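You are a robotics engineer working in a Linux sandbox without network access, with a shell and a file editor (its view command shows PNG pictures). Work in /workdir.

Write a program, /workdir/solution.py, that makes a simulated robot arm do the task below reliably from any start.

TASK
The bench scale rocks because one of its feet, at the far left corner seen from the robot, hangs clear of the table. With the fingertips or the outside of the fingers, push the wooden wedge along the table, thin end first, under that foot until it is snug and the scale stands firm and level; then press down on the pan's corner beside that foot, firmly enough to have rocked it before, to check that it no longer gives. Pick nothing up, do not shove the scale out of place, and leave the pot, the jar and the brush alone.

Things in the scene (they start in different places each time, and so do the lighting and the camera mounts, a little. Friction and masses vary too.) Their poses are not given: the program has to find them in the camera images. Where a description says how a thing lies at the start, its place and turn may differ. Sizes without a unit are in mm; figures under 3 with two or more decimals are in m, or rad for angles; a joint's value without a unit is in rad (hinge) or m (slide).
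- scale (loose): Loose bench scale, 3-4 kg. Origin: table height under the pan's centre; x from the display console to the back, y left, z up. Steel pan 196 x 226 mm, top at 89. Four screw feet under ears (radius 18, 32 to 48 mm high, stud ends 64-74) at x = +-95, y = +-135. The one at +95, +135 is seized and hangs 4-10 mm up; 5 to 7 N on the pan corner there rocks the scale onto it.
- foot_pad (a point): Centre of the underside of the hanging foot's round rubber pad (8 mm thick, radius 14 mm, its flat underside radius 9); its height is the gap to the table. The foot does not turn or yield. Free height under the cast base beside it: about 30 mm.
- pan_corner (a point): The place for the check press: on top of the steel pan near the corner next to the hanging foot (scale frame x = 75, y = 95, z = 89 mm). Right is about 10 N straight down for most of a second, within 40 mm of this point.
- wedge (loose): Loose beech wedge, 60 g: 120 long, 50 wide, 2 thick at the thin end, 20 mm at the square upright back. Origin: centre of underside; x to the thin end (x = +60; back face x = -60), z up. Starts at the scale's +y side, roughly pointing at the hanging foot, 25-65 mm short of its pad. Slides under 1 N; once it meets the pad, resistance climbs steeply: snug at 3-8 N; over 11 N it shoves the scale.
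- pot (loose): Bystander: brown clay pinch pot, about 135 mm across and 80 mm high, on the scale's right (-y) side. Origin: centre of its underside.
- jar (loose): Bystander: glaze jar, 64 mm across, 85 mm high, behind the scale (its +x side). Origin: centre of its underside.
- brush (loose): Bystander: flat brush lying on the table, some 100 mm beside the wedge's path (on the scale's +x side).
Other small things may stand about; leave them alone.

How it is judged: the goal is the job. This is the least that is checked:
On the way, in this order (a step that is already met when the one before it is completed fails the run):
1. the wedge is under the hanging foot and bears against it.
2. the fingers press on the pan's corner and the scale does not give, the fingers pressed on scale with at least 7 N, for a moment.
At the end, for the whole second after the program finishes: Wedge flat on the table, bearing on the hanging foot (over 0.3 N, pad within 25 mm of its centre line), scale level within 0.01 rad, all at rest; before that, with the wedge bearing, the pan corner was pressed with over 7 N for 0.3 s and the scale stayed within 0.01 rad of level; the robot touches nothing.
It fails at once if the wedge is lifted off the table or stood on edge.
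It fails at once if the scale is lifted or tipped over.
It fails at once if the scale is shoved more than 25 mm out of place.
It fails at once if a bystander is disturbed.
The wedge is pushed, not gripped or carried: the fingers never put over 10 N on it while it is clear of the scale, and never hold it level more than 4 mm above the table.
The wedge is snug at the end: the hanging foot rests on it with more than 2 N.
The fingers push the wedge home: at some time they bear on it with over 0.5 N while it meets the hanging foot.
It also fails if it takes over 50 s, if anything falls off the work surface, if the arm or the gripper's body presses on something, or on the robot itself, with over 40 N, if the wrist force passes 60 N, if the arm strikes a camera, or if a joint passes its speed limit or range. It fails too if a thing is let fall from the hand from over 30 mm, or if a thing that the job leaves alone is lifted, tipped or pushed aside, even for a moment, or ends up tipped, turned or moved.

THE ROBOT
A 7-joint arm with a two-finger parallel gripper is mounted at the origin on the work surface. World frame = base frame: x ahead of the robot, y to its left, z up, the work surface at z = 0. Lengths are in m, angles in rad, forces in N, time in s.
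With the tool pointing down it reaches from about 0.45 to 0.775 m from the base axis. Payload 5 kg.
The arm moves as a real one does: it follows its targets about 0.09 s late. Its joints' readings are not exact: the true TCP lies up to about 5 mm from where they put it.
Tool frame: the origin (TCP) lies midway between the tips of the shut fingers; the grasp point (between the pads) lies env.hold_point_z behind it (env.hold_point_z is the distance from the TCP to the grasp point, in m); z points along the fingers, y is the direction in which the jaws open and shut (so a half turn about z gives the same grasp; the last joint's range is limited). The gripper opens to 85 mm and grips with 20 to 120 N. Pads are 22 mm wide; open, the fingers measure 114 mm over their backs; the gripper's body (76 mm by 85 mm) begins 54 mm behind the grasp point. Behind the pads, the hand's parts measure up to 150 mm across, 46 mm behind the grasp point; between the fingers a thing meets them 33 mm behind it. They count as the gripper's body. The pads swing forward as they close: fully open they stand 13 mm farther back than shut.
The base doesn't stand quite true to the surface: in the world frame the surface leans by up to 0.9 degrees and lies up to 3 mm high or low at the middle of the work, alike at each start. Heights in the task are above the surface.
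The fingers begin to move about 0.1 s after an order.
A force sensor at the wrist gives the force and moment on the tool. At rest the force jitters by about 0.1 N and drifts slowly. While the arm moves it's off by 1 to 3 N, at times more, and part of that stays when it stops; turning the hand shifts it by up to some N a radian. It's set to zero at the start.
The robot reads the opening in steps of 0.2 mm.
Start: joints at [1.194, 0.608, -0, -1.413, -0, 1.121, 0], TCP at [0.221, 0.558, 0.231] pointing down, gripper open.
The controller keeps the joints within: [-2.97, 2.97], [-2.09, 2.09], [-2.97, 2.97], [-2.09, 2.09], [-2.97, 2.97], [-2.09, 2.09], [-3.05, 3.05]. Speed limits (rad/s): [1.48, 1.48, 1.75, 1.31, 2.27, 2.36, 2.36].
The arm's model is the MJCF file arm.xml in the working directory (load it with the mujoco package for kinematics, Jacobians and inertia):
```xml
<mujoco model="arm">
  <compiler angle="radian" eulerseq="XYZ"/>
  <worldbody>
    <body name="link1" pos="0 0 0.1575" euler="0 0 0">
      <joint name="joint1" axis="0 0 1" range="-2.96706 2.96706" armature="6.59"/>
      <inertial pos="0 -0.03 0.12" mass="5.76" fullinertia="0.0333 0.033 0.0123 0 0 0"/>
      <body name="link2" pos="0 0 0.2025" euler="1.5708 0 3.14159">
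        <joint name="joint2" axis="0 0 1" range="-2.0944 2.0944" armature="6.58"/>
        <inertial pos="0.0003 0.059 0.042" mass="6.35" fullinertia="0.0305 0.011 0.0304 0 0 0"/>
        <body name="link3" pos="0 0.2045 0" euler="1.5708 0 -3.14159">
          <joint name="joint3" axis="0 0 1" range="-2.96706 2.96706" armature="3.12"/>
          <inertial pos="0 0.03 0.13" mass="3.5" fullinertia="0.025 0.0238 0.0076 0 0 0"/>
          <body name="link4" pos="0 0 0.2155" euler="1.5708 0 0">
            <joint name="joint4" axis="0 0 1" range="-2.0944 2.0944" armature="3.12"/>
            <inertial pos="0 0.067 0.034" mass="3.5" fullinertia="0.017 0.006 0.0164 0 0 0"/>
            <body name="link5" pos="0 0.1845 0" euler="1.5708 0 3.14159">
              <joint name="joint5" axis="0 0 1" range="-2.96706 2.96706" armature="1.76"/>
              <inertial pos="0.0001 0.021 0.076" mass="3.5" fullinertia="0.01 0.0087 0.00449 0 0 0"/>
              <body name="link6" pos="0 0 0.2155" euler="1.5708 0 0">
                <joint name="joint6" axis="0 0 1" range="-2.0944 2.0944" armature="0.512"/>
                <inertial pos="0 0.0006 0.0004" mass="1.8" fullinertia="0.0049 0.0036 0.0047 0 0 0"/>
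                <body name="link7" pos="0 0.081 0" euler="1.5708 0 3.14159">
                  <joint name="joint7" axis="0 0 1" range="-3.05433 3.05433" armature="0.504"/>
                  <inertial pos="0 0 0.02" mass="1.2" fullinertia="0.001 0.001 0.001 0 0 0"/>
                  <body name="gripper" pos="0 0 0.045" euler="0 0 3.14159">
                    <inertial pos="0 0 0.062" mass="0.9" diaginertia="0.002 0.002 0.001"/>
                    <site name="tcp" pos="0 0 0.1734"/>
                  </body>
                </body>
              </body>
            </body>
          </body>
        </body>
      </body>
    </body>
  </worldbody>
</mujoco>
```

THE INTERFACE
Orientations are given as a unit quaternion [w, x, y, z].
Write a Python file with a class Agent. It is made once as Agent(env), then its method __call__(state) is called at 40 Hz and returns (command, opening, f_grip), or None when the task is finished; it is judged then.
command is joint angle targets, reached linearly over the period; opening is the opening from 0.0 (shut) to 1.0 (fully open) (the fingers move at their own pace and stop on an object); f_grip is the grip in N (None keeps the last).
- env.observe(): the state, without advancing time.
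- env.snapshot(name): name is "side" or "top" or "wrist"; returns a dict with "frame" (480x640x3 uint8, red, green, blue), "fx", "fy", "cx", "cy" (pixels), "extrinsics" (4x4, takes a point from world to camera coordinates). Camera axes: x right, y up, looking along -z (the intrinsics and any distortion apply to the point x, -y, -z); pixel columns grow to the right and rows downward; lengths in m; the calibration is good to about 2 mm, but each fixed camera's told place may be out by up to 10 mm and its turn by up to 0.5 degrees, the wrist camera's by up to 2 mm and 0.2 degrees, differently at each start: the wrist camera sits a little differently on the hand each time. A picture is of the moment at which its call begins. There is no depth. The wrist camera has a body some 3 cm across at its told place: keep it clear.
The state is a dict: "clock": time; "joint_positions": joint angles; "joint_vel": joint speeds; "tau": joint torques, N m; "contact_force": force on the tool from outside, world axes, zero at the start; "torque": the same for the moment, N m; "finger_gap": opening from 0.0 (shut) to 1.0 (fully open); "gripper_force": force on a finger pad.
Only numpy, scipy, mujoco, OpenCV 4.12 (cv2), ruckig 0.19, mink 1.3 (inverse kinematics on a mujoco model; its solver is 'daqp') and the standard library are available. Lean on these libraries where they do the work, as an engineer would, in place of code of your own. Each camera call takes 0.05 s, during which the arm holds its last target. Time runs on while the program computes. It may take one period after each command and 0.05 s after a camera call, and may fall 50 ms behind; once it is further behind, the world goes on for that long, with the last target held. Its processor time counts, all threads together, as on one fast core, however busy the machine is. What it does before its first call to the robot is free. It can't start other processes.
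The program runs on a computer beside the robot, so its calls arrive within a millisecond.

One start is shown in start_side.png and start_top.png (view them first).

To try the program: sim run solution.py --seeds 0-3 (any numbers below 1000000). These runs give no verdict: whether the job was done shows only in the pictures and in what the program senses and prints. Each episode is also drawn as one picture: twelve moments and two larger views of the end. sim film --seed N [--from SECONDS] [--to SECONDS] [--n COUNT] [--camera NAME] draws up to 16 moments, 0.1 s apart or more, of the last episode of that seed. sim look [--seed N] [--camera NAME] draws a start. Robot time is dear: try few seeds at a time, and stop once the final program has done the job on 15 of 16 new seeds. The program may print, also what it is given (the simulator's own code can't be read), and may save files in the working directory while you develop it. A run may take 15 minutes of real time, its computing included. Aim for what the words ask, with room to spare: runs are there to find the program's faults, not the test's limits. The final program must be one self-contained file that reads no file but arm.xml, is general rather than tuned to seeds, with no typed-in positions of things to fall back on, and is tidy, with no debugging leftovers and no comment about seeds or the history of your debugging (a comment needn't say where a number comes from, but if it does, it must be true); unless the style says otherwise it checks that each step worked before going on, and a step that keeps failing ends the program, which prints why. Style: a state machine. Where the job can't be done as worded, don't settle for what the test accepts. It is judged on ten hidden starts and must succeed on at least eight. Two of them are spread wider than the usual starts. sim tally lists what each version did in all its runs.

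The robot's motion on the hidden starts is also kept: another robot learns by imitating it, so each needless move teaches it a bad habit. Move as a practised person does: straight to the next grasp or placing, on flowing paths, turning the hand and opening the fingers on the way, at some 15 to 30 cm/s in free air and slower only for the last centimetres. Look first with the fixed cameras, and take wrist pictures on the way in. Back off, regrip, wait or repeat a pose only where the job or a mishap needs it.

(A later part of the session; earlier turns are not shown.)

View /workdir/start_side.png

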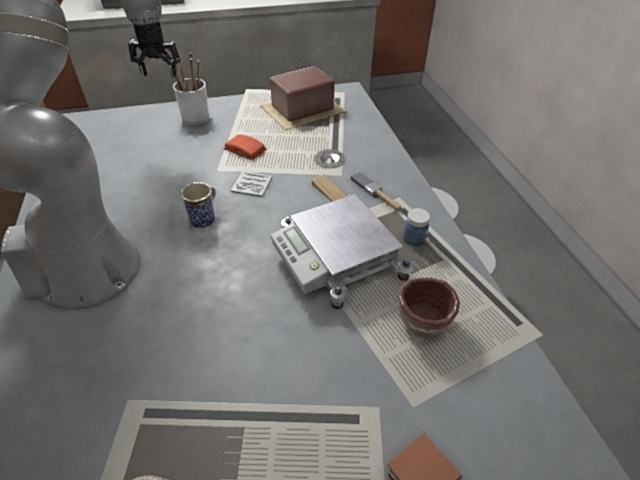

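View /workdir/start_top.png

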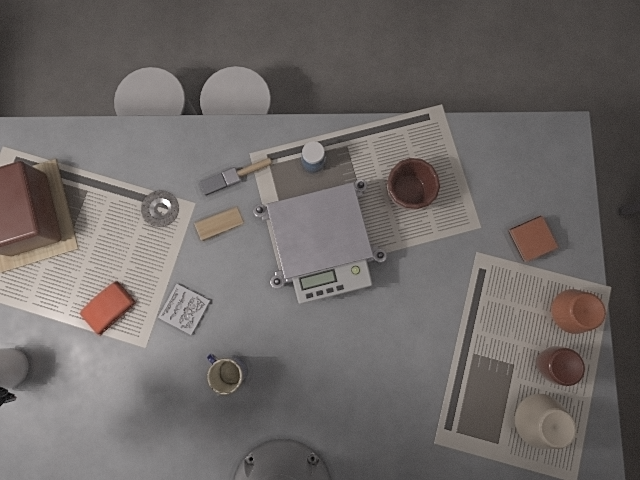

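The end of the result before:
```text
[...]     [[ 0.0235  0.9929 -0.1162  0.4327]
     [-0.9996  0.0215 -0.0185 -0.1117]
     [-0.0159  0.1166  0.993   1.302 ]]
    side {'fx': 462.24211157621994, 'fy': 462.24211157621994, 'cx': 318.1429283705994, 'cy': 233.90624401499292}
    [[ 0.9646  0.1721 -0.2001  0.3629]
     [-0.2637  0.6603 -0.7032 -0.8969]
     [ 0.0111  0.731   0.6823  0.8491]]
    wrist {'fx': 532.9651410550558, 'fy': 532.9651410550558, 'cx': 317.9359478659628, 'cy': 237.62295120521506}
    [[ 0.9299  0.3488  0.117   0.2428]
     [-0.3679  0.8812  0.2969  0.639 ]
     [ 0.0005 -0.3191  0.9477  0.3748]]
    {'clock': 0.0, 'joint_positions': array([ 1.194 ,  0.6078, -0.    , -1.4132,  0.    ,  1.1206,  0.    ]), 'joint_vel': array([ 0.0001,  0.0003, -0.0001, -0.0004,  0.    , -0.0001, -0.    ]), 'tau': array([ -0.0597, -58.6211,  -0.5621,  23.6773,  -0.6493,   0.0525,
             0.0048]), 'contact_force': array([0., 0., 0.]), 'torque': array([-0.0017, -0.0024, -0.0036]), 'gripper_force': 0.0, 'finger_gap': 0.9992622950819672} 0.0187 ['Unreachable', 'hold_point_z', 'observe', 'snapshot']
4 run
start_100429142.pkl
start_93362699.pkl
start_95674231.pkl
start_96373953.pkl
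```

```bash
cd /workdir; python -c "
import cv2,numpy as np,pickle,glob,mujoco
np.set_printoptions(precision=4,suppress=True)
I=[]
for f in sorted(glob.glob('data/start*')):
    d=pickle.load(open(f,'rb'))
    I.append(cv2.resize(d['top']['frame'][150:380,130:440,::-1],None,fx=3,fy=3,interpolation=cv2.INTER_CUBIC))
cv2.imwrite('m.png',np.vstack([np.hstack(I[:2]),np.hstack(I[2:])]))
m=mujoco.MjModel.from_xml_path('arm.xml');D=mujoco.MjData(m);D.qpos[:]=d['st']['joint_positions'];mujoco.mj_forward(m,D)
T=np.eye(4);T[:3,:3]=D.site_xmat[0].reshape(3,3);T[:3,3]=D.site_xpos[0];print(T);print(np.linalg.inv(T)@np.linalg.inv(d['wrist']['extrinsics']))
"
```

View /workdir/m.png

```text
[[ 0.3679  0.9298 -0.      0.2208]
 [ 0.9298 -0.3679 -0.      0.5579]
 [-0.     -0.     -1.      0.2313]
 [ 0.      0.      0.      1.    ]]
[[ 0.0001  0.9477  0.3191  0.0836]
 [ 1.      0.0001 -0.0005 -0.0094]
 [-0.0005  0.3191 -0.9477 -0.1435]
 [ 0.      0.      0.      1.    ]]
```

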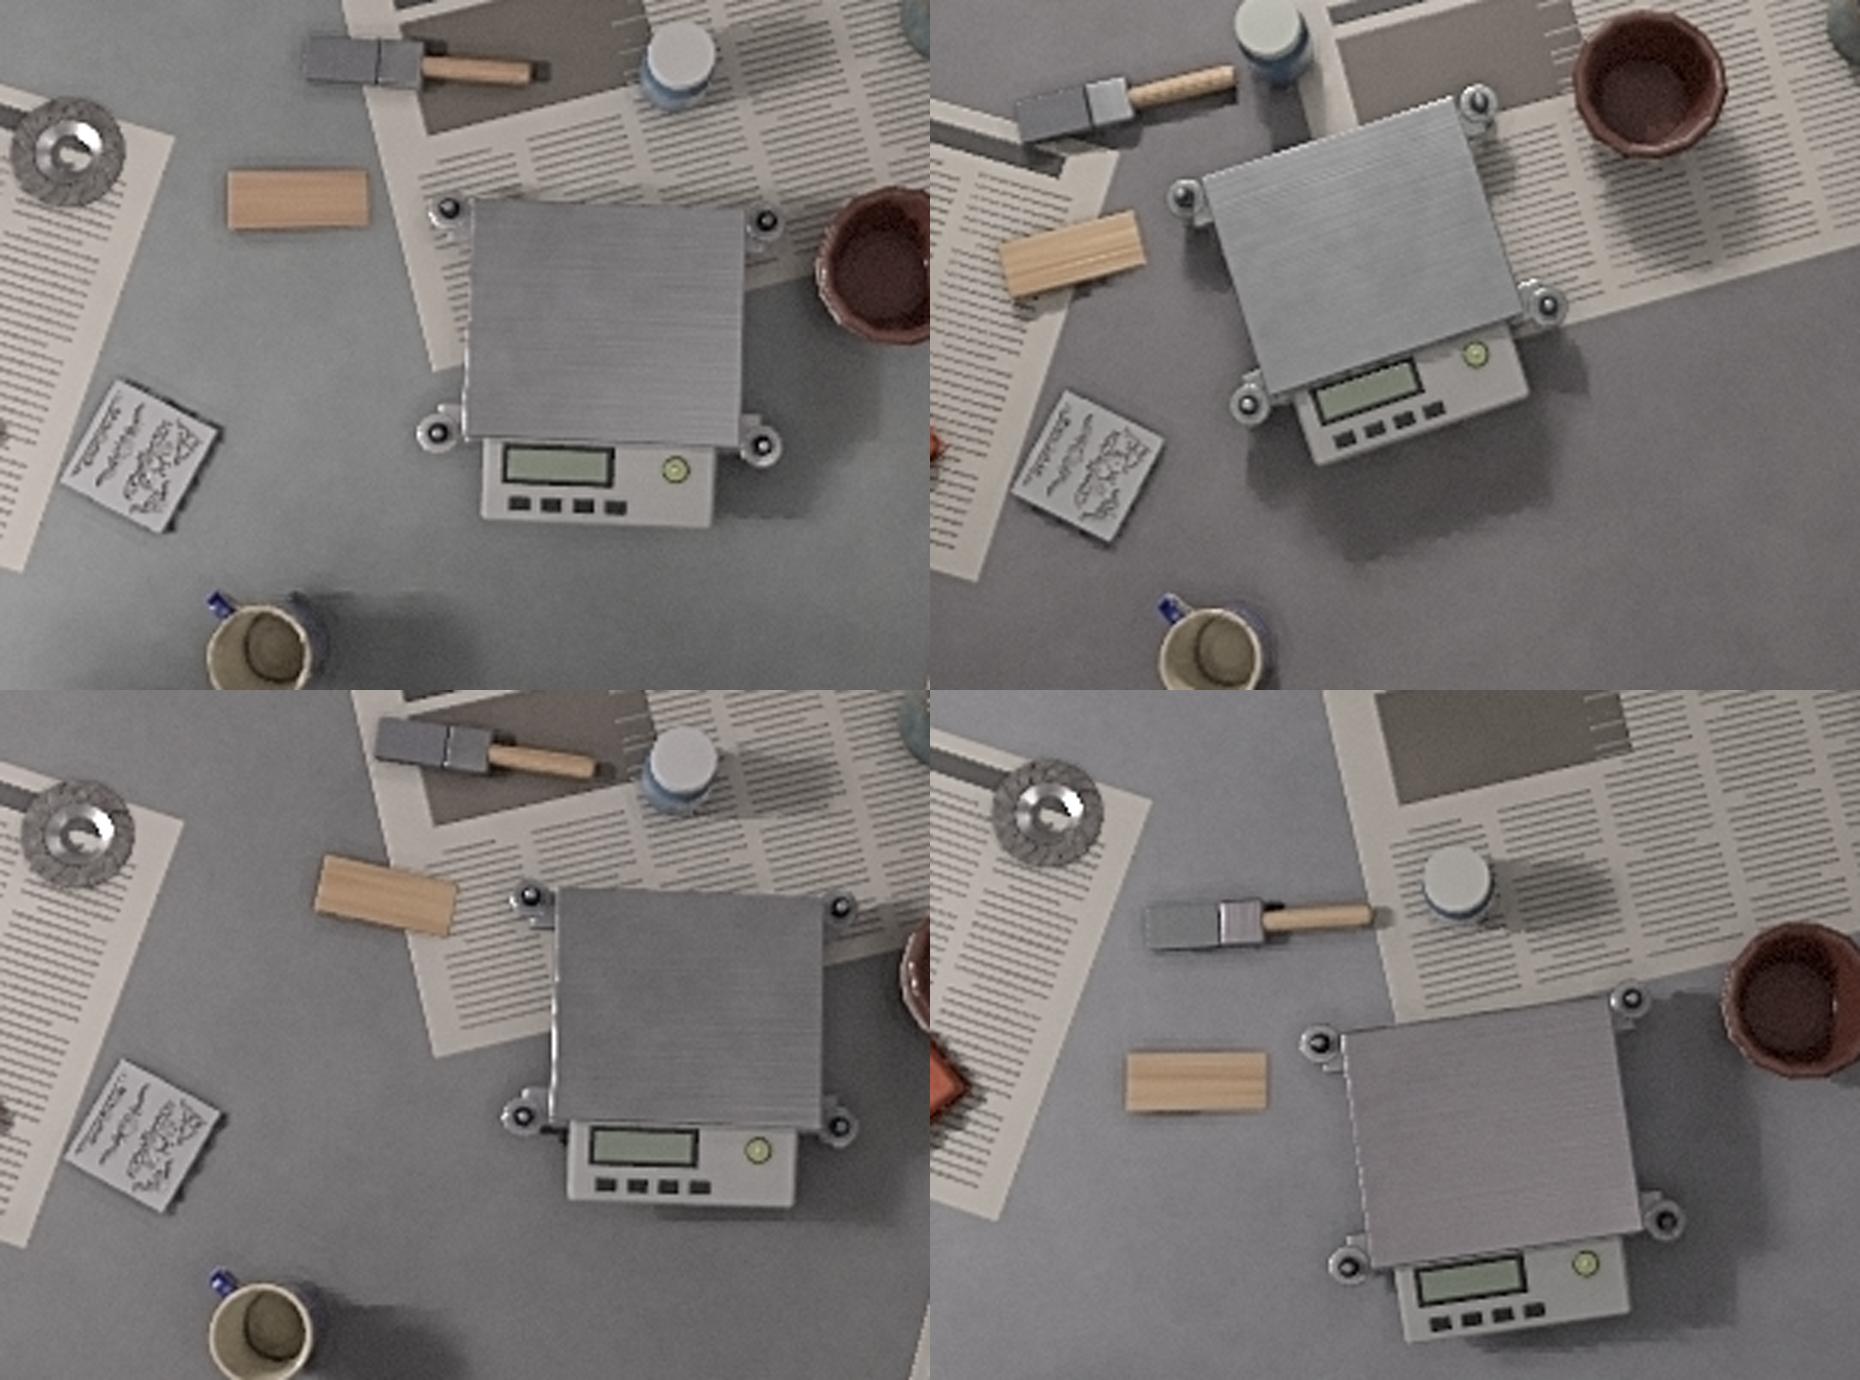

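```bash
cd /workdir; for s in $(seq 100 139); do sim look --seed $s --camera top >/dev/null; done; ls pics | wc -l
cat > vision.py <<'E'
from dataclasses import dataclass

import cv2
import numpy as np
from scipy.ndimage import map_coordinates
from scipy.optimize import least_squares, minimize
from scipy.spatial.transform import Rotation

UP = np.array([0.0, 0.0, 1.0])

# The things, each in its own frame (m).
WEDGE_LENGTH, WEDGE_WIDTH, WEDGE_THIN, WEDGE_THICK = 0.120, 0.050, 0.002, 0.020
WEDGE_CORNERS = np.array([[x * WEDGE_LENGTH / 2, y * WEDGE_WIDTH / 2, z]
                          for x, top in ((-1, WEDGE_THICK), (1, WEDGE_THIN))
                          for y in (-1, 1) for z in (0.0, top)])
WEDGE_BACK = np.array([-WEDGE_LENGTH / 2, 0.0, 0.0])
HANGING_FOOT = np.array([0.095, 0.135, 0.0])
FEET = HANGING_FOOT * np.array([[1, 1, 1], [1, -1, 1], [-1, -1, 1], [-1, 1, 1]])
NUT_HEIGHT = 0.055
PAN_CORNER = np.array([0.075, 0.095, 0.089])


class StepFailed(Exception):
    """A step did not work; the message says why."""


def wrap(angle):
    return (angle + np.pi) % (2 * np.pi) - np.pi


def heading(yaw):
    return np.array([np.cos(yaw), np.sin(yaw), 0.0])


@dataclass
class Pose:
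    """Place and turn of a thing that stands on the table."""
    origin: np.ndarray
    yaw: float

    def axes(self):
        return np.array([heading(self.yaw), heading(self.yaw + np.pi / 2), UP])

    def to_world(self, points):
        return self.origin + points @ self.axes()

    def to_local(self, points):
        return (points - self.origin) @ self.axes().T


# ---------------------------------------------------------------- seeing

class View:
    """One picture with its calibration."""

    def __init__(self, shot):
        self.rgb = shot["frame"].astype(np.float32)
        flipped = np.diag([1.0, -1.0, -1.0]) @ np.asarray(shot["extrinsics"])[:3]
        self.matrix = np.array([[shot["fx"], 0, shot["cx"]], [0, shot["fy"], shot["cy"]], [0, 0, 1]]) @ flipped

    def project(self, points):
        h = points @ self.matrix[:, :3].T + self.matrix[:, 3]
        return h[..., :2] / h[..., 2:]

    def unproject(self, pixels, z):
        """World points at height z that are seen at these pixels."""
        plane = self.matrix @ np.array([[1, 0, 0], [0, 1, 0], [0, 0, z], [0, 0, 1.0]])
        h = np.c_[pixels, np.ones(len(pixels))] @ np.linalg.inv(plane).T
        return np.c_[h[:, :2] / h[:, 2:], np.full(len(pixels), z)]

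    def wood(self):
        """Mask of the beech-coloured pixels, and red minus blue as a soft measure of the same."""
        grey = np.median(self.rgb[::8, ::8].reshape(-1, 3), axis=0)
        rgb = cv2.transform(self.rgb, np.diag(grey.mean() / grey))
        hsv = cv2.cvtColor(cv2.blur(rgb, (3, 3)), cv2.COLOR_RGB2HSV)
        mask = cv2.inRange(hsv, (17, 0.22, 0.25 * float(grey.mean())), (48, 0.65, 1000))
        return cv2.morphologyEx(mask, cv2.MORPH_OPEN, np.ones((3, 3))), rgb[..., 0] - rgb[..., 2]


def sample(image, pixels):
    return map_coordinates(image, [pixels[..., 1], pixels[..., 0]], order=1)


def wedge_candidates(view):
    """Beech-coloured patches of the wedge's size, best first; which end is thin is left open."""
    found = []
    for contour in cv2.findContours(view.wood()[0], cv2.RETR_EXTERNAL, cv2.CHAIN_APPROX_SIMPLE)[0]:
        outline = view.unproject(contour[:, 0], WEDGE_THICK / 2)[:, :2].astype(np.float32)
        centre, (length, width), turn = cv2.minAreaRect(outline)
        if length < width:
            length, width, turn = width, length, turn + 90
        misfit = max(abs(length - WEDGE_LENGTH), abs(width - WEDGE_WIDTH))
        if misfit < 0.018 and cv2.contourArea(outline) > 0.7 * length * width:
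            found.append((misfit, Pose(np.array([*centre, 0.0]), np.radians(turn))))
    return [pose for _, pose in sorted(found, key=lambda item: item[0])]


def find_scale(view, wedge):
    """The scale, by its four dark nuts on light ears, with the hanging foot near this wedge."""
    at = wedge.origin + NUT_HEIGHT * UP
    pixel = 0.01 / np.linalg.norm(view.project(at + [0, 0.01, 0]) - view.project(at))
    radius = pixel * np.hypot(*np.mgrid[-8:9, -8:9])
    nut = np.exp(-0.5 * ((radius - 0.006) / 0.002) ** 2)
    ear = np.exp(-0.5 * ((radius - 0.014) / 0.002) ** 2)
    response = cv2.filter2D(np.log(view.rgb[..., 1] + 10), -1, ear / ear.sum() - nut / nut.sum())
    response = cv2.GaussianBlur(response, (0, 0), 0.7)
    widened = cv2.dilate(response, np.ones((5, 5)))

    peaks = view.unproject(np.argwhere((response == widened) & (response > 0.1))[:, ::-1], NUT_HEIGHT)
    peaks = peaks[np.linalg.norm(peaks - at, axis=1) < 0.22]
    if not len(peaks):
        return None
    yaws = np.radians(np.arange(360))
    patterns = np.array([Pose(np.zeros(3), yaw).to_world(FEET - HANGING_FOOT) for yaw in yaws])
    strength = sample(widened, view.project(peaks[:, None, None] + patterns))
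    score = strength.mean(axis=2) + strength.min(axis=2)
    i, j = np.unravel_index(score.argmax(), score.shape)
    DBG.append((np.sort(strength[i,j]), np.sort(score.max(axis=1))[-2:]))
    if score[i, j] < 0.3:
        return None

    def cost(p):
        return -sample(response, view.project(Pose(np.array([p[0], p[1], NUT_HEIGHT]), p[2]).to_world(FEET))).sum()

    guess = np.r_[(peaks[i] + patterns[j].mean(axis=0))[:2], yaws[j]]
    simplex = guess + np.vstack([np.zeros(3), np.diag([0.003, 0.003, 0.02])])
    x, y, yaw = minimize(cost, guess, method="Nelder-Mead", options={"initial_simplex": simplex}).x
    return Pose(np.array([x, y, 0.0]), wrap(yaw))


def find_scene(view):
    """The wedge, thin end towards the hanging foot, and the scale, from the top camera."""
    for wedge in wedge_candidates(view):
        scale = find_scale(view, wedge)
        if scale is None:
            continue
        ahead, aside, _ = wedge.to_local(scale.to_world(HANGING_FOOT))
        if abs(aside) < 0.6 * abs(ahead) and scale.to_local(wedge.origin)[1] > HANGING_FOOT[1]:
            return Pose(wedge.origin, wrap(wedge.yaw + np.pi * (ahead < 0))), scale
    return None
DBG=[]
E
cat > t1.py <<'E'
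from vision import *
import pickle,glob,time
np.set_printoptions(precision=3,suppress=True)
S=[pickle.load(open(f,'rb'))['top'] for f in sorted(glob.glob('data/start*'))]
for i in list(range(1,9))+list(range(10,50)):
    S.append(dict(S[1],frame=cv2.imread(f'pics/look_{i}.png')[...,::-1]))
T=[]
for s in S:
    t=time.time();v=View(s);DBG.clear();r=find_scene(v);t=time.time()-t
    im=np.ascontiguousarray(s['frame'][...,::-1])
    if r:
        w,c=r;print(len(wedge_candidates(v)),w.origin[:2],'%.2f'%w.yaw,c.origin[:2],'%.2f'%c.yaw,w.to_local(c.to_world(HANGING_FOOT))[:2],*DBG[-1],'%.3f'%t)
        for p in v.project(np.r_[c.to_world(FEET+NUT_HEIGHT*UP),w.to_world(WEDGE_CORNERS)]): cv2.circle(im,tuple(np.round(p).astype(int)),2,(0,0,255),-1)
    else: print('FAIL',DBG)
    T.append(im[160:370,140:450])
cv2.imwrite('m.png',np.vstack([np.hstack(T[i:i+6]) for i in range(10,52,6)]))
E
python t1.py
```

View /workdir/m.png

```text
49
1 [0.678 0.123] -1.55 [ 0.558 -0.144] -0.05 [ 0.136 -0.022] [0.646 0.696 0.748 0.783] [0.417 1.365] 0.036
1 [0.622 0.288] -1.36 [0.615 0.019] 0.30 [0.118 0.02 ] [0.391 0.416 0.457 0.491] [0.622 0.83 ] 0.028
1 [0.673 0.051] -1.75 [ 0.568 -0.213] -0.02 [0.13  0.015] [0.585 0.586 0.602 0.65 ] [0.444 1.19 ] 0.024
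1 [0.475 0.174] -1.55 [ 0.436 -0.09 ] 0.17 [0.115 0.03 ] [0.528 0.678 0.682 0.76 ] [0.429 1.19 ] 0.021
1 [0.622 0.288] -1.36 [0.615 0.019] 0.30 [0.118 0.02 ] [0.391 0.416 0.457 0.491] [0.622 0.83 ] 0.025
1 [0.666 0.068] -1.78 [ 0.551 -0.192] -0.06 [0.13  0.015] [0.585 0.586 0.602 0.65 ] [0.445 1.19 ] 0.024
1 [0.502 0.173] -1.59 [ 0.451 -0.087] 0.12 [0.115 0.029] [0.528 0.674 0.68  0.758] [0.409 1.188] 0.022
1 [0.548 0.098] -1.77 [ 0.436 -0.143] -0.06 [0.112 0.013] [0.616 0.657 0.697 0.829] [0.41  1.316] 0.024
1 [0.534 0.254] -1.71 [ 0.465 -0.007] 0.05 [0.117 0.036] [0.685 0.727 0.736 0.843] [0.422 1.432] 0.024
1 [0.623 0.181] -1.34 [ 0.566 -0.092] 0.08 [ 0.133 -0.004] [0.349 0.442 0.48  0.539] [0.47  0.801] 0.025
1 [0.487 0.051] -1.48 [ 0.394 -0.221] -0.01 [ 0.137 -0.008] [0.667 0.748 0.752 0.802] [0.462 1.41 ] 0.025
FAIL []
FAIL []
1 [0.545 0.202] -1.49 [ 0.493 -0.086] 0.14 [0.143 0.012] [0.624 0.649 0.707 0.759] [0.425 1.308] 0.023
FAIL []
1 [0.646 0.103] -1.54 [ 0.563 -0.136] 0.01 [0.104 0.008] [0.553 0.711 0.733 0.849] [0.493 1.265] 0.028
1 [0.558 0.152] -1.65 [ 0.456 -0.116] -0.03 [0.136 0.007] [0.588 0.671 0.678 0.824] [0.376 1.278] 0.022
1 [0.555 0.121] -1.48 [ 0.487 -0.136] 0.10 [0.114 0.002] [0.57  0.588 0.632 0.645] [0.403 1.179] 0.024
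1 [0.664 0.041] -1.59 [ 0.587 -0.21 ] 0.13 [0.104 0.002] [0.611 0.618 0.619 0.634] [0.796 1.231] 0.030
1 [0.513 0.18 ] -1.21 [ 0.469 -0.072] 0.20 [ 0.102 -0.016] [0.494 0.539 0.577 0.652] [0.44 1.06] 0.023
1 [0.682 0.074] -1.43 [ 0.605 -0.171] 0.03 [ 0.108 -0.002] [0.604 0.645 0.69  0.836] [0.493 1.298] 0.028
1 [0.678 0.256] -1.57 [0.585 0.001] 0.04 [ 0.116 -0.004] [0.625 0.646 0.737 0.816] [0.447 1.331] 0.026
1 [0.656 0.095] -1.40 [ 0.601 -0.186] 0.12 [0.137 0.001] [0.485 0.621 0.688 0.715] [0.489 1.113] 0.025
1 [0.525 0.19 ] -1.24 [ 0.466 -0.067] 0.19 [ 0.104 -0.026] [0.472 0.617 0.625 0.683] [0.338 1.071] 0.022
1 [0.657 0.074] -1.72 [ 0.556 -0.177] -0.08 [0.122 0.022] [0.633 0.689 0.698 1.   ] [0.44  1.388] 0.026
1 [0.582 0.021] -1.54 [ 0.533 -0.263] 0.15 [0.137 0.02 ] [0.455 0.46  0.489 0.507] [0.356 0.933] 0.025
1 [0.493 0.033] -1.37 [ 0.441 -0.246] 0.18 [ 0.13  -0.007] [0.452 0.476 0.521 0.562] [0.577 0.954] 0.026
1 [0.5   0.223] -1.35 [ 0.484 -0.04 ] 0.25 [0.115 0.017] [0.384 0.506 0.677 0.727] [0.41  0.958] 0.024
1 [0.593 0.084] -1.27 [ 0.576 -0.197] 0.30 [ 0.128 -0.006] [0.314 0.406 0.441 0.521] [0.3   0.734] 0.026
1 [0.483 0.129] -1.54 [ 0.404 -0.128] 0.06 [0.116 0.003] [0.513 0.539 0.544 0.734] [0.721 1.096] 0.024
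1 [0.55  0.151] -1.36 [ 0.462 -0.091] 0.04 [ 0.102 -0.019] [0.514 0.527 0.591 0.899] [0.363 1.147] 0.023
1 [0.698 0.088] -1.76 [ 0.586 -0.15 ] -0.01 [0.105 0.005] [0.577 0.664 0.687 0.741] [0.569 1.244] 0.029
1 [0.51  0.191] -1.45 [ 0.461 -0.082] 0.18 [0.125 0.004] [0.67  0.733 0.737 0.772] [0.371 1.398] 0.025
1 [0.567 0.13 ] -1.45 [ 0.511 -0.151] 0.16 [0.133 0.   ] [0.466 0.482 0.498 0.565] [0.481 0.969] 0.023
1 [0.592 0.156] -1.69 [ 0.491 -0.102] 0.03 [0.12  0.004] [0.42  0.421 0.469 0.496] [0.347 0.871] 0.023
1 [0.596 0.146] -1.65 [ 0.514 -0.121] -0.00 [0.131 0.025] [0.565 0.631 0.71  0.73 ] [0.408 1.224] 0.025
1 [0.509 0.115] -1.31 [ 0.469 -0.174] 0.22 [ 0.138 -0.011] [0.518 0.573 0.676 0.807] [0.407 1.161] 0.024
1 [0.589 0.023] -1.20 [ 0.563 -0.262] 0.25 [ 0.135 -0.017] [0.337 0.359 0.391 0.443] [0.326 0.72 ] 0.022
1 [0.603 0.108] -1.14 [ 0.595 -0.144] 0.30 [ 0.105 -0.001] [0.527 0.552 0.571 0.673] [0.585 1.108] 0.026
1 [0.556 0.05 ] -1.21 [ 0.536 -0.223] 0.25 [ 0.124 -0.005] [0.379 0.386 0.418 0.431] [0.305 0.782] 0.024
1 [0.715 0.08 ] -1.39 [ 0.654 -0.185] 0.08 [ 0.124 -0.001] [0.538 0.563 0.681 0.793] [0.407 1.181] 0.023
1 [0.468 0.174] -1.36 [ 0.442 -0.112] 0.28 [ 0.133 -0.   ] [0.577 0.599 0.622 0.63 ] [0.353 1.184] 0.022
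1 [0.651 0.06 ] -1.57 [ 0.565 -0.195] 0.07 [ 0.114 -0.001] [0.484 0.488 0.549 0.679] [0.464 1.034] 0.026
1 [0.69 0.21] -1.59 [ 0.605 -0.064] -0.03 [0.141 0.017] [0.603 0.604 0.629 0.66 ] [0.397 1.227] 0.023
1 [0.619 0.031] -1.27 [ 0.57  -0.222] 0.14 [ 0.109 -0.008] [0.581 0.596 0.602 0.814] [0.417 1.23 ] 0.028
FAIL []
1 [0.484 0.113] -1.29 [ 0.462 -0.169] 0.23 [0.135 0.002] [0.499 0.53  0.7   0.781] [0.322 1.126] 0.025
1 [0.534 0.15 ] -1.27 [ 0.528 -0.108] 0.31 [0.109 0.012] [0.572 0.587 0.661 0.666] [0.544 1.194] 0.024
1 [0.65  0.113] -1.59 [ 0.558 -0.156] 0.07 [ 0.128 -0.004] [0.427 0.433 0.526 0.842] [0.448 0.984] 0.024
1 [0.613 0.025] -1.44 [ 0.569 -0.239] 0.18 [0.116 0.011] [0.627 0.631 0.673 0.713] [0.404 1.288] 0.023
FAIL []
1 [0.575 0.192] -1.75 [ 0.446 -0.04 ] -0.07 [ 0.108 -0.005] [0.541 0.641 0.658 0.769] [0.353 1.193] 0.024
```

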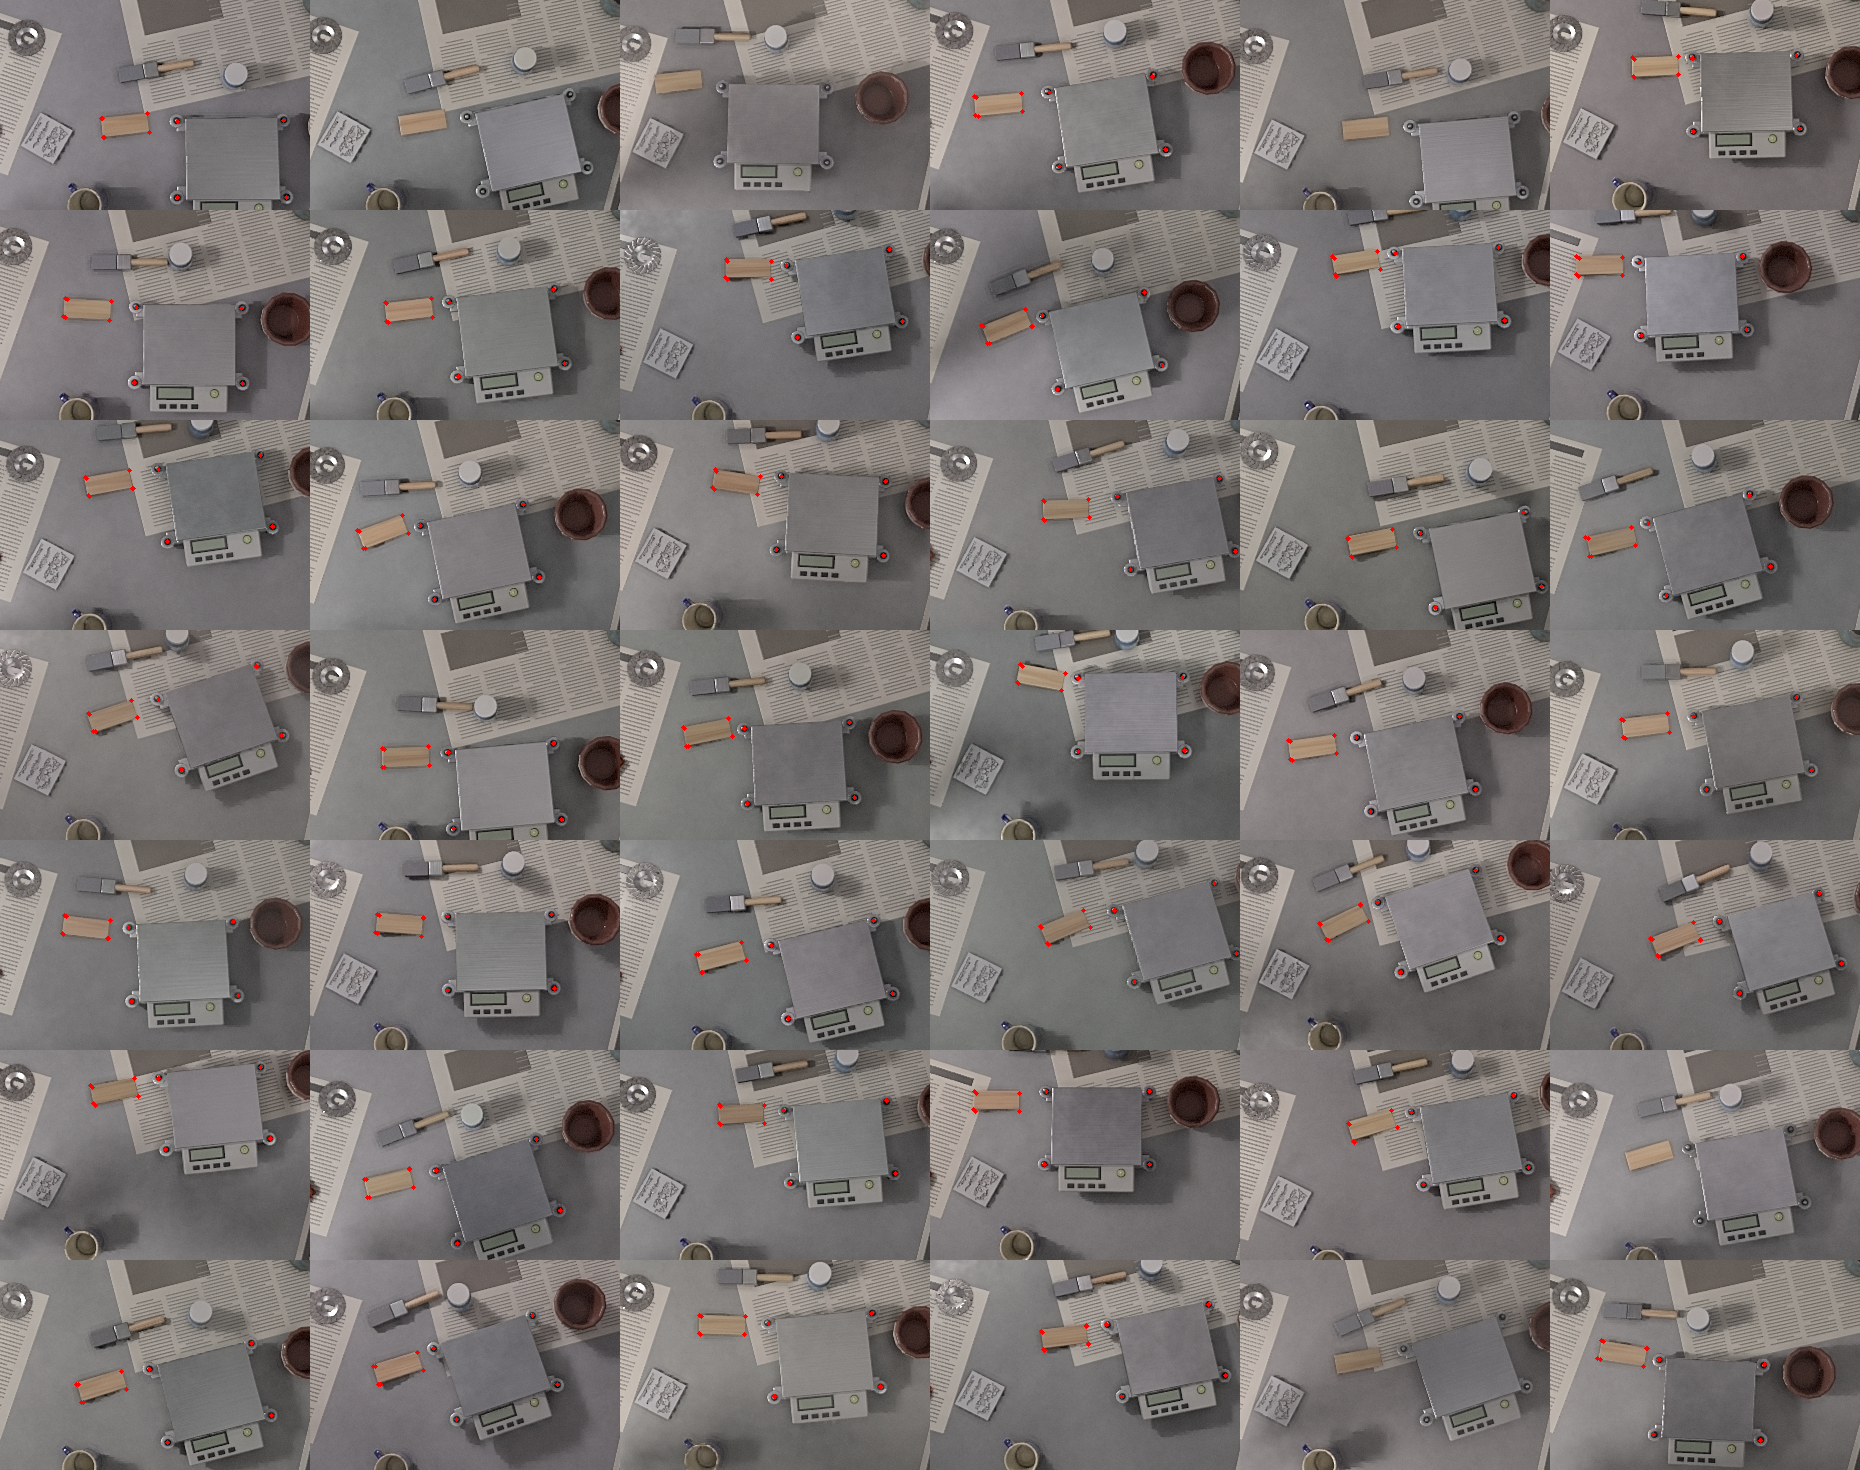

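```bash
cd /workdir; cat > t2.py <<'E'
from vision import *
import pickle,glob,time
np.set_printoptions(precision=2,suppress=True)
s=pickle.load(open(sorted(glob.glob('data/start*'))[1],'rb'))['top']
for i in list(range(1,9))+list(range(10,50)):
    v=View(dict(s,frame=cv2.imread(f'pics/look_{i}.png')[...,::-1]))
    grey = np.median(v.rgb[::8, ::8].reshape(-1, 3), axis=0)
    rgb=v.rgb*grey.mean()/grey
    hsv = cv2.cvtColor(cv2.blur(rgb, (3, 3)), cv2.COLOR_RGB2HSV)
    m=cv2.morphologyEx(cv2.inRange(hsv,(10,.2,30),(55,.7,999)),cv2.MORPH_OPEN,np.ones((11,11)))
    n,l,st,c=cv2.connectedComponentsWithStats(m)
    for k in range(1,n):
        if 150<c[k,0]<300 and 190<c[k,1]<310:
            mm=cv2.erode((l==k).astype('u1'),np.ones((5,5)))>0
            print(i,len(wedge_candidates(v)),st[k,4],grey,np.percentile(hsv[mm],[3,50,97],axis=0).T.ravel(), 'paper',np.median(hsv[380:430,445:455].reshape(-1,3),axis=0))
E
python t2.py
```

```text
1 1 772 [102.  97.  96.] [ 34.3   35.31  36.84   0.23   0.27   0.28 156.65 173.58 183.52] paper [ 73.05   0.03 111.02]
2 1 752 [103.  98.  97.] [ 31.74  32.68  33.52   0.27   0.29   0.31 152.59 159.02 162.45] paper [35.35  0.06 93.65]
3 1 683 [107. 103. 102.] [ 32.31  33.07  33.72   0.26   0.27   0.3  154.22 161.99 167.52] paper [ 49.4    0.03 110.21]
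4 1 688 [101.  97.  95.] [ 29.47  30.11  30.93   0.26   0.28   0.31 139.75 148.49 153.  ] paper [37.6   0.03 86.39]
5 1 774 [102.  98.  98.] [ 35.01  36.09  37.2    0.21   0.26   0.28 140.13 151.06 156.36] paper [ 62.24   0.04 115.95]
6 1 588 [114. 109. 106.] [ 28.68  29.22  29.91   0.24   0.25   0.28 130.16 136.98 141.31] paper [33.62  0.04 73.65]
7 1 800 [105.  98. 100.] [ 34.44  35.77  36.77   0.27   0.29   0.31 145.84 155.08 158.39] paper [92.38  0.04 92.81]
8 0 481 [108.  97.  95.] [ 37.26  38.6   40.14   0.22   0.23   0.26 147.53 153.7  159.02] paper [96.59  0.05 73.2 ]
10 0 550 [115. 105. 104.] [ 40.18  41.52  42.98   0.21   0.22   0.24 143.4  151.41 156.83] paper [102.32   0.04 113.37]
11 1 694 [107. 101. 100.] [ 32.48  33.66  35.11   0.25   0.27   0.3  157.02 165.35 172.18] paper [ 56.38   0.02 118.54]
12 0 458 [101.  93.  90.] [ 35.67  37.24  38.85   0.2    0.22   0.24 144.97 151.32 154.55] paper [108.97   0.03 106.43]
13 1 645 [111. 104. 101.] [ 35.03  36.08  37.98   0.24   0.27   0.3  156.94 163.96 172.08] paper [ 68.91   0.03 138.42]
14 1 700 [105.  97.  98.] [ 39.63  41.01  42.88   0.24   0.25   0.27 149.1  155.34 158.4 ] paper [ 74.9    0.05 101.11]
15 1 694 [101.  96.  93.] [ 27.72  28.26  28.85   0.25   0.27   0.29 153.1  160.69 166.11] paper [170.26   0.01  97.11]
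16 1 791 [102.  98.  99.] [ 30.58  31.62  32.66   0.24   0.3    0.33 137.46 149.39 156.45] paper [ 65.68   0.04 107.8 ]
17 1 628 [104.  98.  97.] [ 32.7   33.67  34.98   0.25   0.28   0.3  127.44 135.44 143.81] paper [48.24  0.07 67.3 ]
18 1 799 [101.  97.  98.] [ 35.1   36.4   38.21   0.25   0.29   0.32 149.94 158.26 164.44] paper [72.82  0.02 97.82]
19 1 849 [107. 102. 103.] [ 32.46  33.43  34.3    0.25   0.28   0.31 153.79 161.99 165.02] paper [36.24  0.09 81.97]
20 1 659 [108. 103. 102.] [ 29.71  30.48  31.12   0.26   0.28   0.29 144.03 148.99 156.27] paper [ 76.73   0.02 123.51]
21 1 594 [116. 109. 105.] [ 31.85  32.89  33.27   0.24   0.25   0.26 161.73 167.32 170.17] paper [76.25  0.02 94.25]
22 1 737 [109. 103. 100.] [ 27.52  28.32  29.01   0.26   0.29   0.31 135.91 145.77 150.43] paper [41.92  0.03 97.27]
23 1 554 [106. 101.  99.] [ 34.18  35.28  37.25   0.22   0.25   0.27 134.98 140.76 148.51] paper [108.96   0.01 122.76]
24 1 871 [100.  96.  93.] [ 32.2   32.98  34.13   0.24   0.28   0.31 133.71 150.49 154.45] paper [49.32  0.02 97.94]
25 1 685 [104. 100.  98.] [ 32.79  33.83  34.48   0.22   0.25   0.28 140.03 143.79 148.05] paper [ 51.13   0.02 115.13]
26 1 607 [110. 106. 104.] [ 29.57  30.55  31.15   0.24   0.25   0.26 141.68 146.96 150.2 ] paper [ 27.96   0.03 114.21]
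27 1 639 [111. 105. 101.] [ 30.53  31.18  32.43   0.23   0.26   0.29 134.92 140.68 149.03] paper [190.88   0.01  90.79]
28 1 712 [101.  98.  94.] [ 29.7   30.35  31.57   0.25   0.28   0.31 131.83 138.93 146.23] paper [199.72   0.02 139.03]
29 1 645 [104. 101. 100.] [ 33.93  34.52  35.3    0.25   0.27   0.28 160.32 164.99 173.68] paper [ 61.84   0.03 118.36]
30 1 634 [110. 103. 101.] [ 34.43  35.35  36.18   0.24   0.26   0.27 155.63 161.97 167.89] paper [100.61   0.02 123.35]
31 1 657 [105. 101.  98.] [ 29.23  29.8   30.21   0.24   0.24   0.25 161.79 167.17 169.64] paper [34.34  0.03 95.38]
32 1 551 [102.  98.  95.] [ 27.46  28.05  28.5    0.23   0.24   0.25 147.56 155.43 159.26] paper [ 61.89   0.01 112.77]
33 1 796 [104.  99. 100.] [ 33.63  34.51  35.3    0.23   0.28   0.29 133.91 155.28 157.97] paper [ 43.95   0.07 107.69]
34 1 807 [100.  98.  97.] [ 30.2   30.81  31.53   0.24   0.3    0.31 151.76 156.79 162.91] paper [ 33.83   0.05 125.05]
35 1 663 [104. 103.  99.] [ 25.7   26.71  27.49   0.24   0.26   0.28 134.55 141.67 147.33] paper [329.25   0.03 122.38]
36 1 550 [115. 109. 105.] [ 32.47  33.15  33.57   0.24   0.24   0.26 143.02 146.75 150.88] paper [199.39   0.01 128.21]
37 1 779 [101.  96.  96.] [ 29.62  30.38  31.2    0.22   0.28   0.3  146.34 154.5  158.09] paper [37.51  0.08 79.83]
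38 1 672 [108. 102. 100.] [ 34.72  35.59  36.07   0.25   0.26   0.27 141.73 145.96 148.09] paper [41.91  0.04 94.1 ]
39 1 640 [108. 103. 103.] [ 37.07  38.76  39.34   0.24   0.25   0.27 150.97 159.15 162.28] paper [ 83.88   0.03 128.68]
40 1 666 [100.  94.  93.] [ 33.65  34.68  35.76   0.24   0.25   0.27 129.51 135.85 138.5 ] paper [46.21  0.07 74.57]
41 1 790 [109. 104. 103.] [ 28.28  28.91  29.34   0.25   0.3    0.31 153.97 161.06 165.08] paper [ 41.22   0.05 107.27]
42 1 719 [107. 100. 100.] [ 37.81  39.39  40.69   0.22   0.27   0.3  148.35 155.47 159.93] paper [ 77.61   0.04 124.85]
43 0 470 [123. 115. 112.] [ 34.47  35.95  37.22   0.21   0.22   0.24 163.9  172.63 175.35] paper [186.89   0.02 119.62]
44 1 778 [109. 105. 103.] [ 29.93  30.67  31.36   0.24   0.27   0.29 148.32 153.49 157.37] paper [ 54.23   0.03 113.85]
45 1 806 [104.  99. 100.] [ 28.57  29.48  30.4    0.24   0.29   0.31 148.85 156.25 159.92] paper [36.82  0.04 95.01]
46 1 614 [110. 105. 102.] [ 34.58  35.63  36.19   0.23   0.24   0.27 147.71 155.19 159.25] paper [ 41.12   0.03 109.94]
47 1 795 [102.  98.  97.] [ 30.4   31.11  31.9    0.25   0.29   0.3  143.27 151.41 154.43] paper [ 50.28   0.03 113.21]
48 0 494 [107. 100.  97.] [ 34.38  35.77  37.53   0.21   0.23   0.25 116.77 127.96 136.83] paper [ 77.53   0.02 105.84]
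49 1 656 [105. 100.  98.] [ 31.59  32.65  33.4    0.24   0.25   0.27 154.44 160.32 164.19] paper [39.27  0.07 69.04]
```

```bash
cd /workdir; sed -i 's/(17, 0.22, 0.25 \* float(grey.mean())), (48,/(17, 0.15, 0.25 * float(grey.mean())), (55,/' vision.py; python t1.py | grep -c FAIL
cat > motion.py <<'E'

import mink, mujoco
from ruckig import InputParameter, OutputParameter, Result, Ruckig
from scipy.interpolate import BPoly, make_interp_spline
DT=0.025
# ---------------------------------------------------------------- moving

class Arm:
    """Kinematics of the hand pointing down. A hand pose is (x, y, z, yaw); the camera trails the yaw's heading."""

    def __init__(self, joints):
        model = mujoco.MjModel.from_xml_path("arm.xml")
        self.target = mink.Configuration(model, np.array(joints))
        self.measured = mink.Configuration(model)
        self.hand = mink.FrameTask("tcp", "site", position_cost=1.0, orientation_cost=0.5)
        self.elbow_up = mink.PostureTask(model, cost=np.array([0, 0, 0.05, 0, 0, 0, 0]))
        self.elbow_up.set_target(np.array(joints))
        self.limits = [mink.ConfigurationLimit(model)]

    def hand_pose(self, joints):
        self.measured.update(np.array(joints))
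        frame = self.measured.get_transform_frame_to_world("tcp", "site").as_matrix()
        return np.r_[frame[:3, 3], np.arctan2(-frame[1, 0], -frame[0, 0])]

    def joints_for(self, pose):
        turn = np.column_stack([-heading(pose[3]), heading(pose[3] + np.pi / 2), -UP])
        self.hand.set_target(mink.SE3.from_rotation_and_translation(mink.SO3.from_matrix(turn), pose[:3]))
        for _ in range(2):
            speed = mink.solve_ik(self.target, [self.hand, self.elbow_up], DT / 2, "daqp",
                                  damping=1e-6, limits=self.limits)
            self.target.integrate_inplace(speed, DT / 2)
        return self.target.q.copy()


class Stroke:
    """A Bezier curve of hand poses, travelled with limited speed, acceleration and jerk."""

    def __init__(self, controls, start_speed, top_speed, end_speed):
        poses = BPoly(np.array(controls)[:, None], [0, 1])(np.linspace(0, 1, 400))
        run = np.r_[0, np.cumsum(np.linalg.norm(np.diff(poses[:, :3], axis=0), axis=1))]
        self.curve = make_interp_spline(run, poses, k=1)
        self.timer, self.now, self.next = Ruckig(1, DT), InputParameter(1), OutputParameter(1)
        self.now.current_position, self.now.current_velocity = [0.0], [start_speed]
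        self.now.target_position, self.now.target_velocity = [run[-1]], [end_speed]
        self.now.max_velocity, self.now.max_acceleration, self.now.max_jerk = [top_speed], [0.6], [4.0]
        self.done = False

    def advance(self):
        self.done = self.timer.update(self.now, self.next) == Result.Finished
        self.next.pass_to_input(self.now)
        return self.curve(self.now.current_position[0])
E
cat > p1.py <<'E'

import pickle
class Agent:
    def __init__(s,env):
        s.env=env; s.g=None; s.log=[]; s.shots=[]; s.open=1.0; s.tag=''
    def __call__(s,st):
        s.st=st
        if s.g is None:
            s.arm=Arm(st['joint_positions']); s.pose=s.arm.hand_pose(st['joint_positions']); s.g=s.run()
        s.at=s.arm.hand_pose(st['joint_positions']); s.f=np.array(st['contact_force'])
        try: next(s.g)
        except StopIteration:
            pickle.dump((s.log,s.shots),open('data/p1_%d.pkl'%s.shots[0]['frame'].sum(),'wb')); return None
        s.log.append((s.tag,st,s.pose.copy(),s.at))
        return s.arm.joints_for(s.pose),s.open,20
    def go(s,c,*v):
        k=Stroke([s.pose]+c,*v)
        while not k.done:
            s.pose=k.advance(); yield
    def wait(s,n):
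        for i in range(n): yield
    def until(s,d,v,F,mx):
        h=[]
        for i in range(int(mx/v/DT)):
            s.pose=s.pose+np.r_[d,0]*v*DT; yield
            h.append(-s.f@d)
            if i>12 and h[-1]-np.mean(h[6:12])>F: return
    def snap(s,n): s.shots.append(s.env.snapshot(n)); return View(s.shots[-1])
    def run(s):
        w,c=find_scene(s.snap('top'))
        def line():
            b=w.to_world(WEDGE_BACK); d=c.to_world(HANGING_FOOT)-b
            return Pose(b,np.arctan2(d[1],d[0])),np.linalg.norm(d)
        L,D=line(); P=lambda x,z:np.r_[L.to_world(np.array([x,0,z])),L.yaw]
        s.tag='app'
        yield from s.go([P(-.07,.24),P(-.045,.15)],0,.28,.12)
        v=s.snap('wrist'); cs=wedge_candidates(v); print(w,cs)
        if cs:
            sh=cs[0].origin-w.origin; w.origin+=sh; c.origin+=sh; L,D=line()
        s.open=.03/.085
        yield from s.go([P(-.035,.1),P(-.035,.022)],.12,.15,0)
        s.tag='table'
        yield from s.until(-UP,.008,3,.04); print('table',s.at); zt=s.at[2]
        yield from s.go([P(-.035,zt+.009)],0,.1,0)
        s.snap('wrist')
        s.tag='slide'
        yield from s.go([P(D-.116-.011-.012,zt+.009)],0,.06,.01)
        s.tag='push'
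        yield from s.until(heading(L.yaw),.01,4.5,.07)
        s.tag='hold'
        yield from s.wait(30); print('back to foot',D-L.to_local(s.at[:3])[0]-.011)
        s.tag='up'; x=L.to_local(s.pose[:3])[0]
        yield from s.go([P(x-.015,zt+.01),P(x-.015,zt+.12)],0,.15,0)
        s.snap('wrist'); s.open=0
        pc=np.r_[c.to_world(PAN_CORNER)+UP*(zt+.012),L.yaw]
        yield from s.go([pc+[0,0,.03,0],pc],0,.2,0)
        s.snap('wrist')
        s.tag='press'
        yield from s.until(-UP,.005,5,.03); print('pan',s.at[2]-zt)
        s.tag='hold2'
        yield from s.wait(30)
        s.tag='off'
        yield from s.go([pc+[0,0,.04,0]],0,.2,0)
        s.snap('wrist');s.snap('top')
E
cat vision.py motion.py p1.py > probe1.py; sim run probe1.py --seeds 2-3
```

```text
0
seed 2: ran (20.52 s)
  peaks (forces smoothed over 0.04 s; joint_speed as a share of its limit): {'wrist_N': 14.77, 'joint_speed': 0.39}
  printed:
    Pose(origin=array([0.67277986, 0.05204895, 0.        ]), yaw=np.float64(-1.7626927959855374)) [Pose(origin=array([0.66276312, 0.05465016, 0.        ]), yaw=np.float64(1.3863299438875225))]
    table [ 0.67771776  0.1483817   0.00713675 -1.67029257]
    back to foot 0.0977620958595108
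    pan 0.08612164692510754
seed 3: ran (18.02 s)
  peaks (forces smoothed over 0.04 s; joint_speed as a share of its limit): {'wrist_N': 18.8, 'joint_speed': 0.4}
  printed:
    Pose(origin=array([0.47397476, 0.17370249, 0.        ]), yaw=np.float64(-1.5475963175525633)) [Pose(origin=array([0.47328639, 0.18539149, 0.        ]), yaw=np.float64(1.5956168882858943))]
    table [ 0.46504039  0.27970469  0.00750292 -1.37351395]
    back to foot 0.11069764774492333
    pan 0.08644956325665643
seed 2 drawn, picture: /workdir/pics/film_6_2.png
seed 3 drawn, picture: /workdir/pics/film_6_3.png
2 run
```

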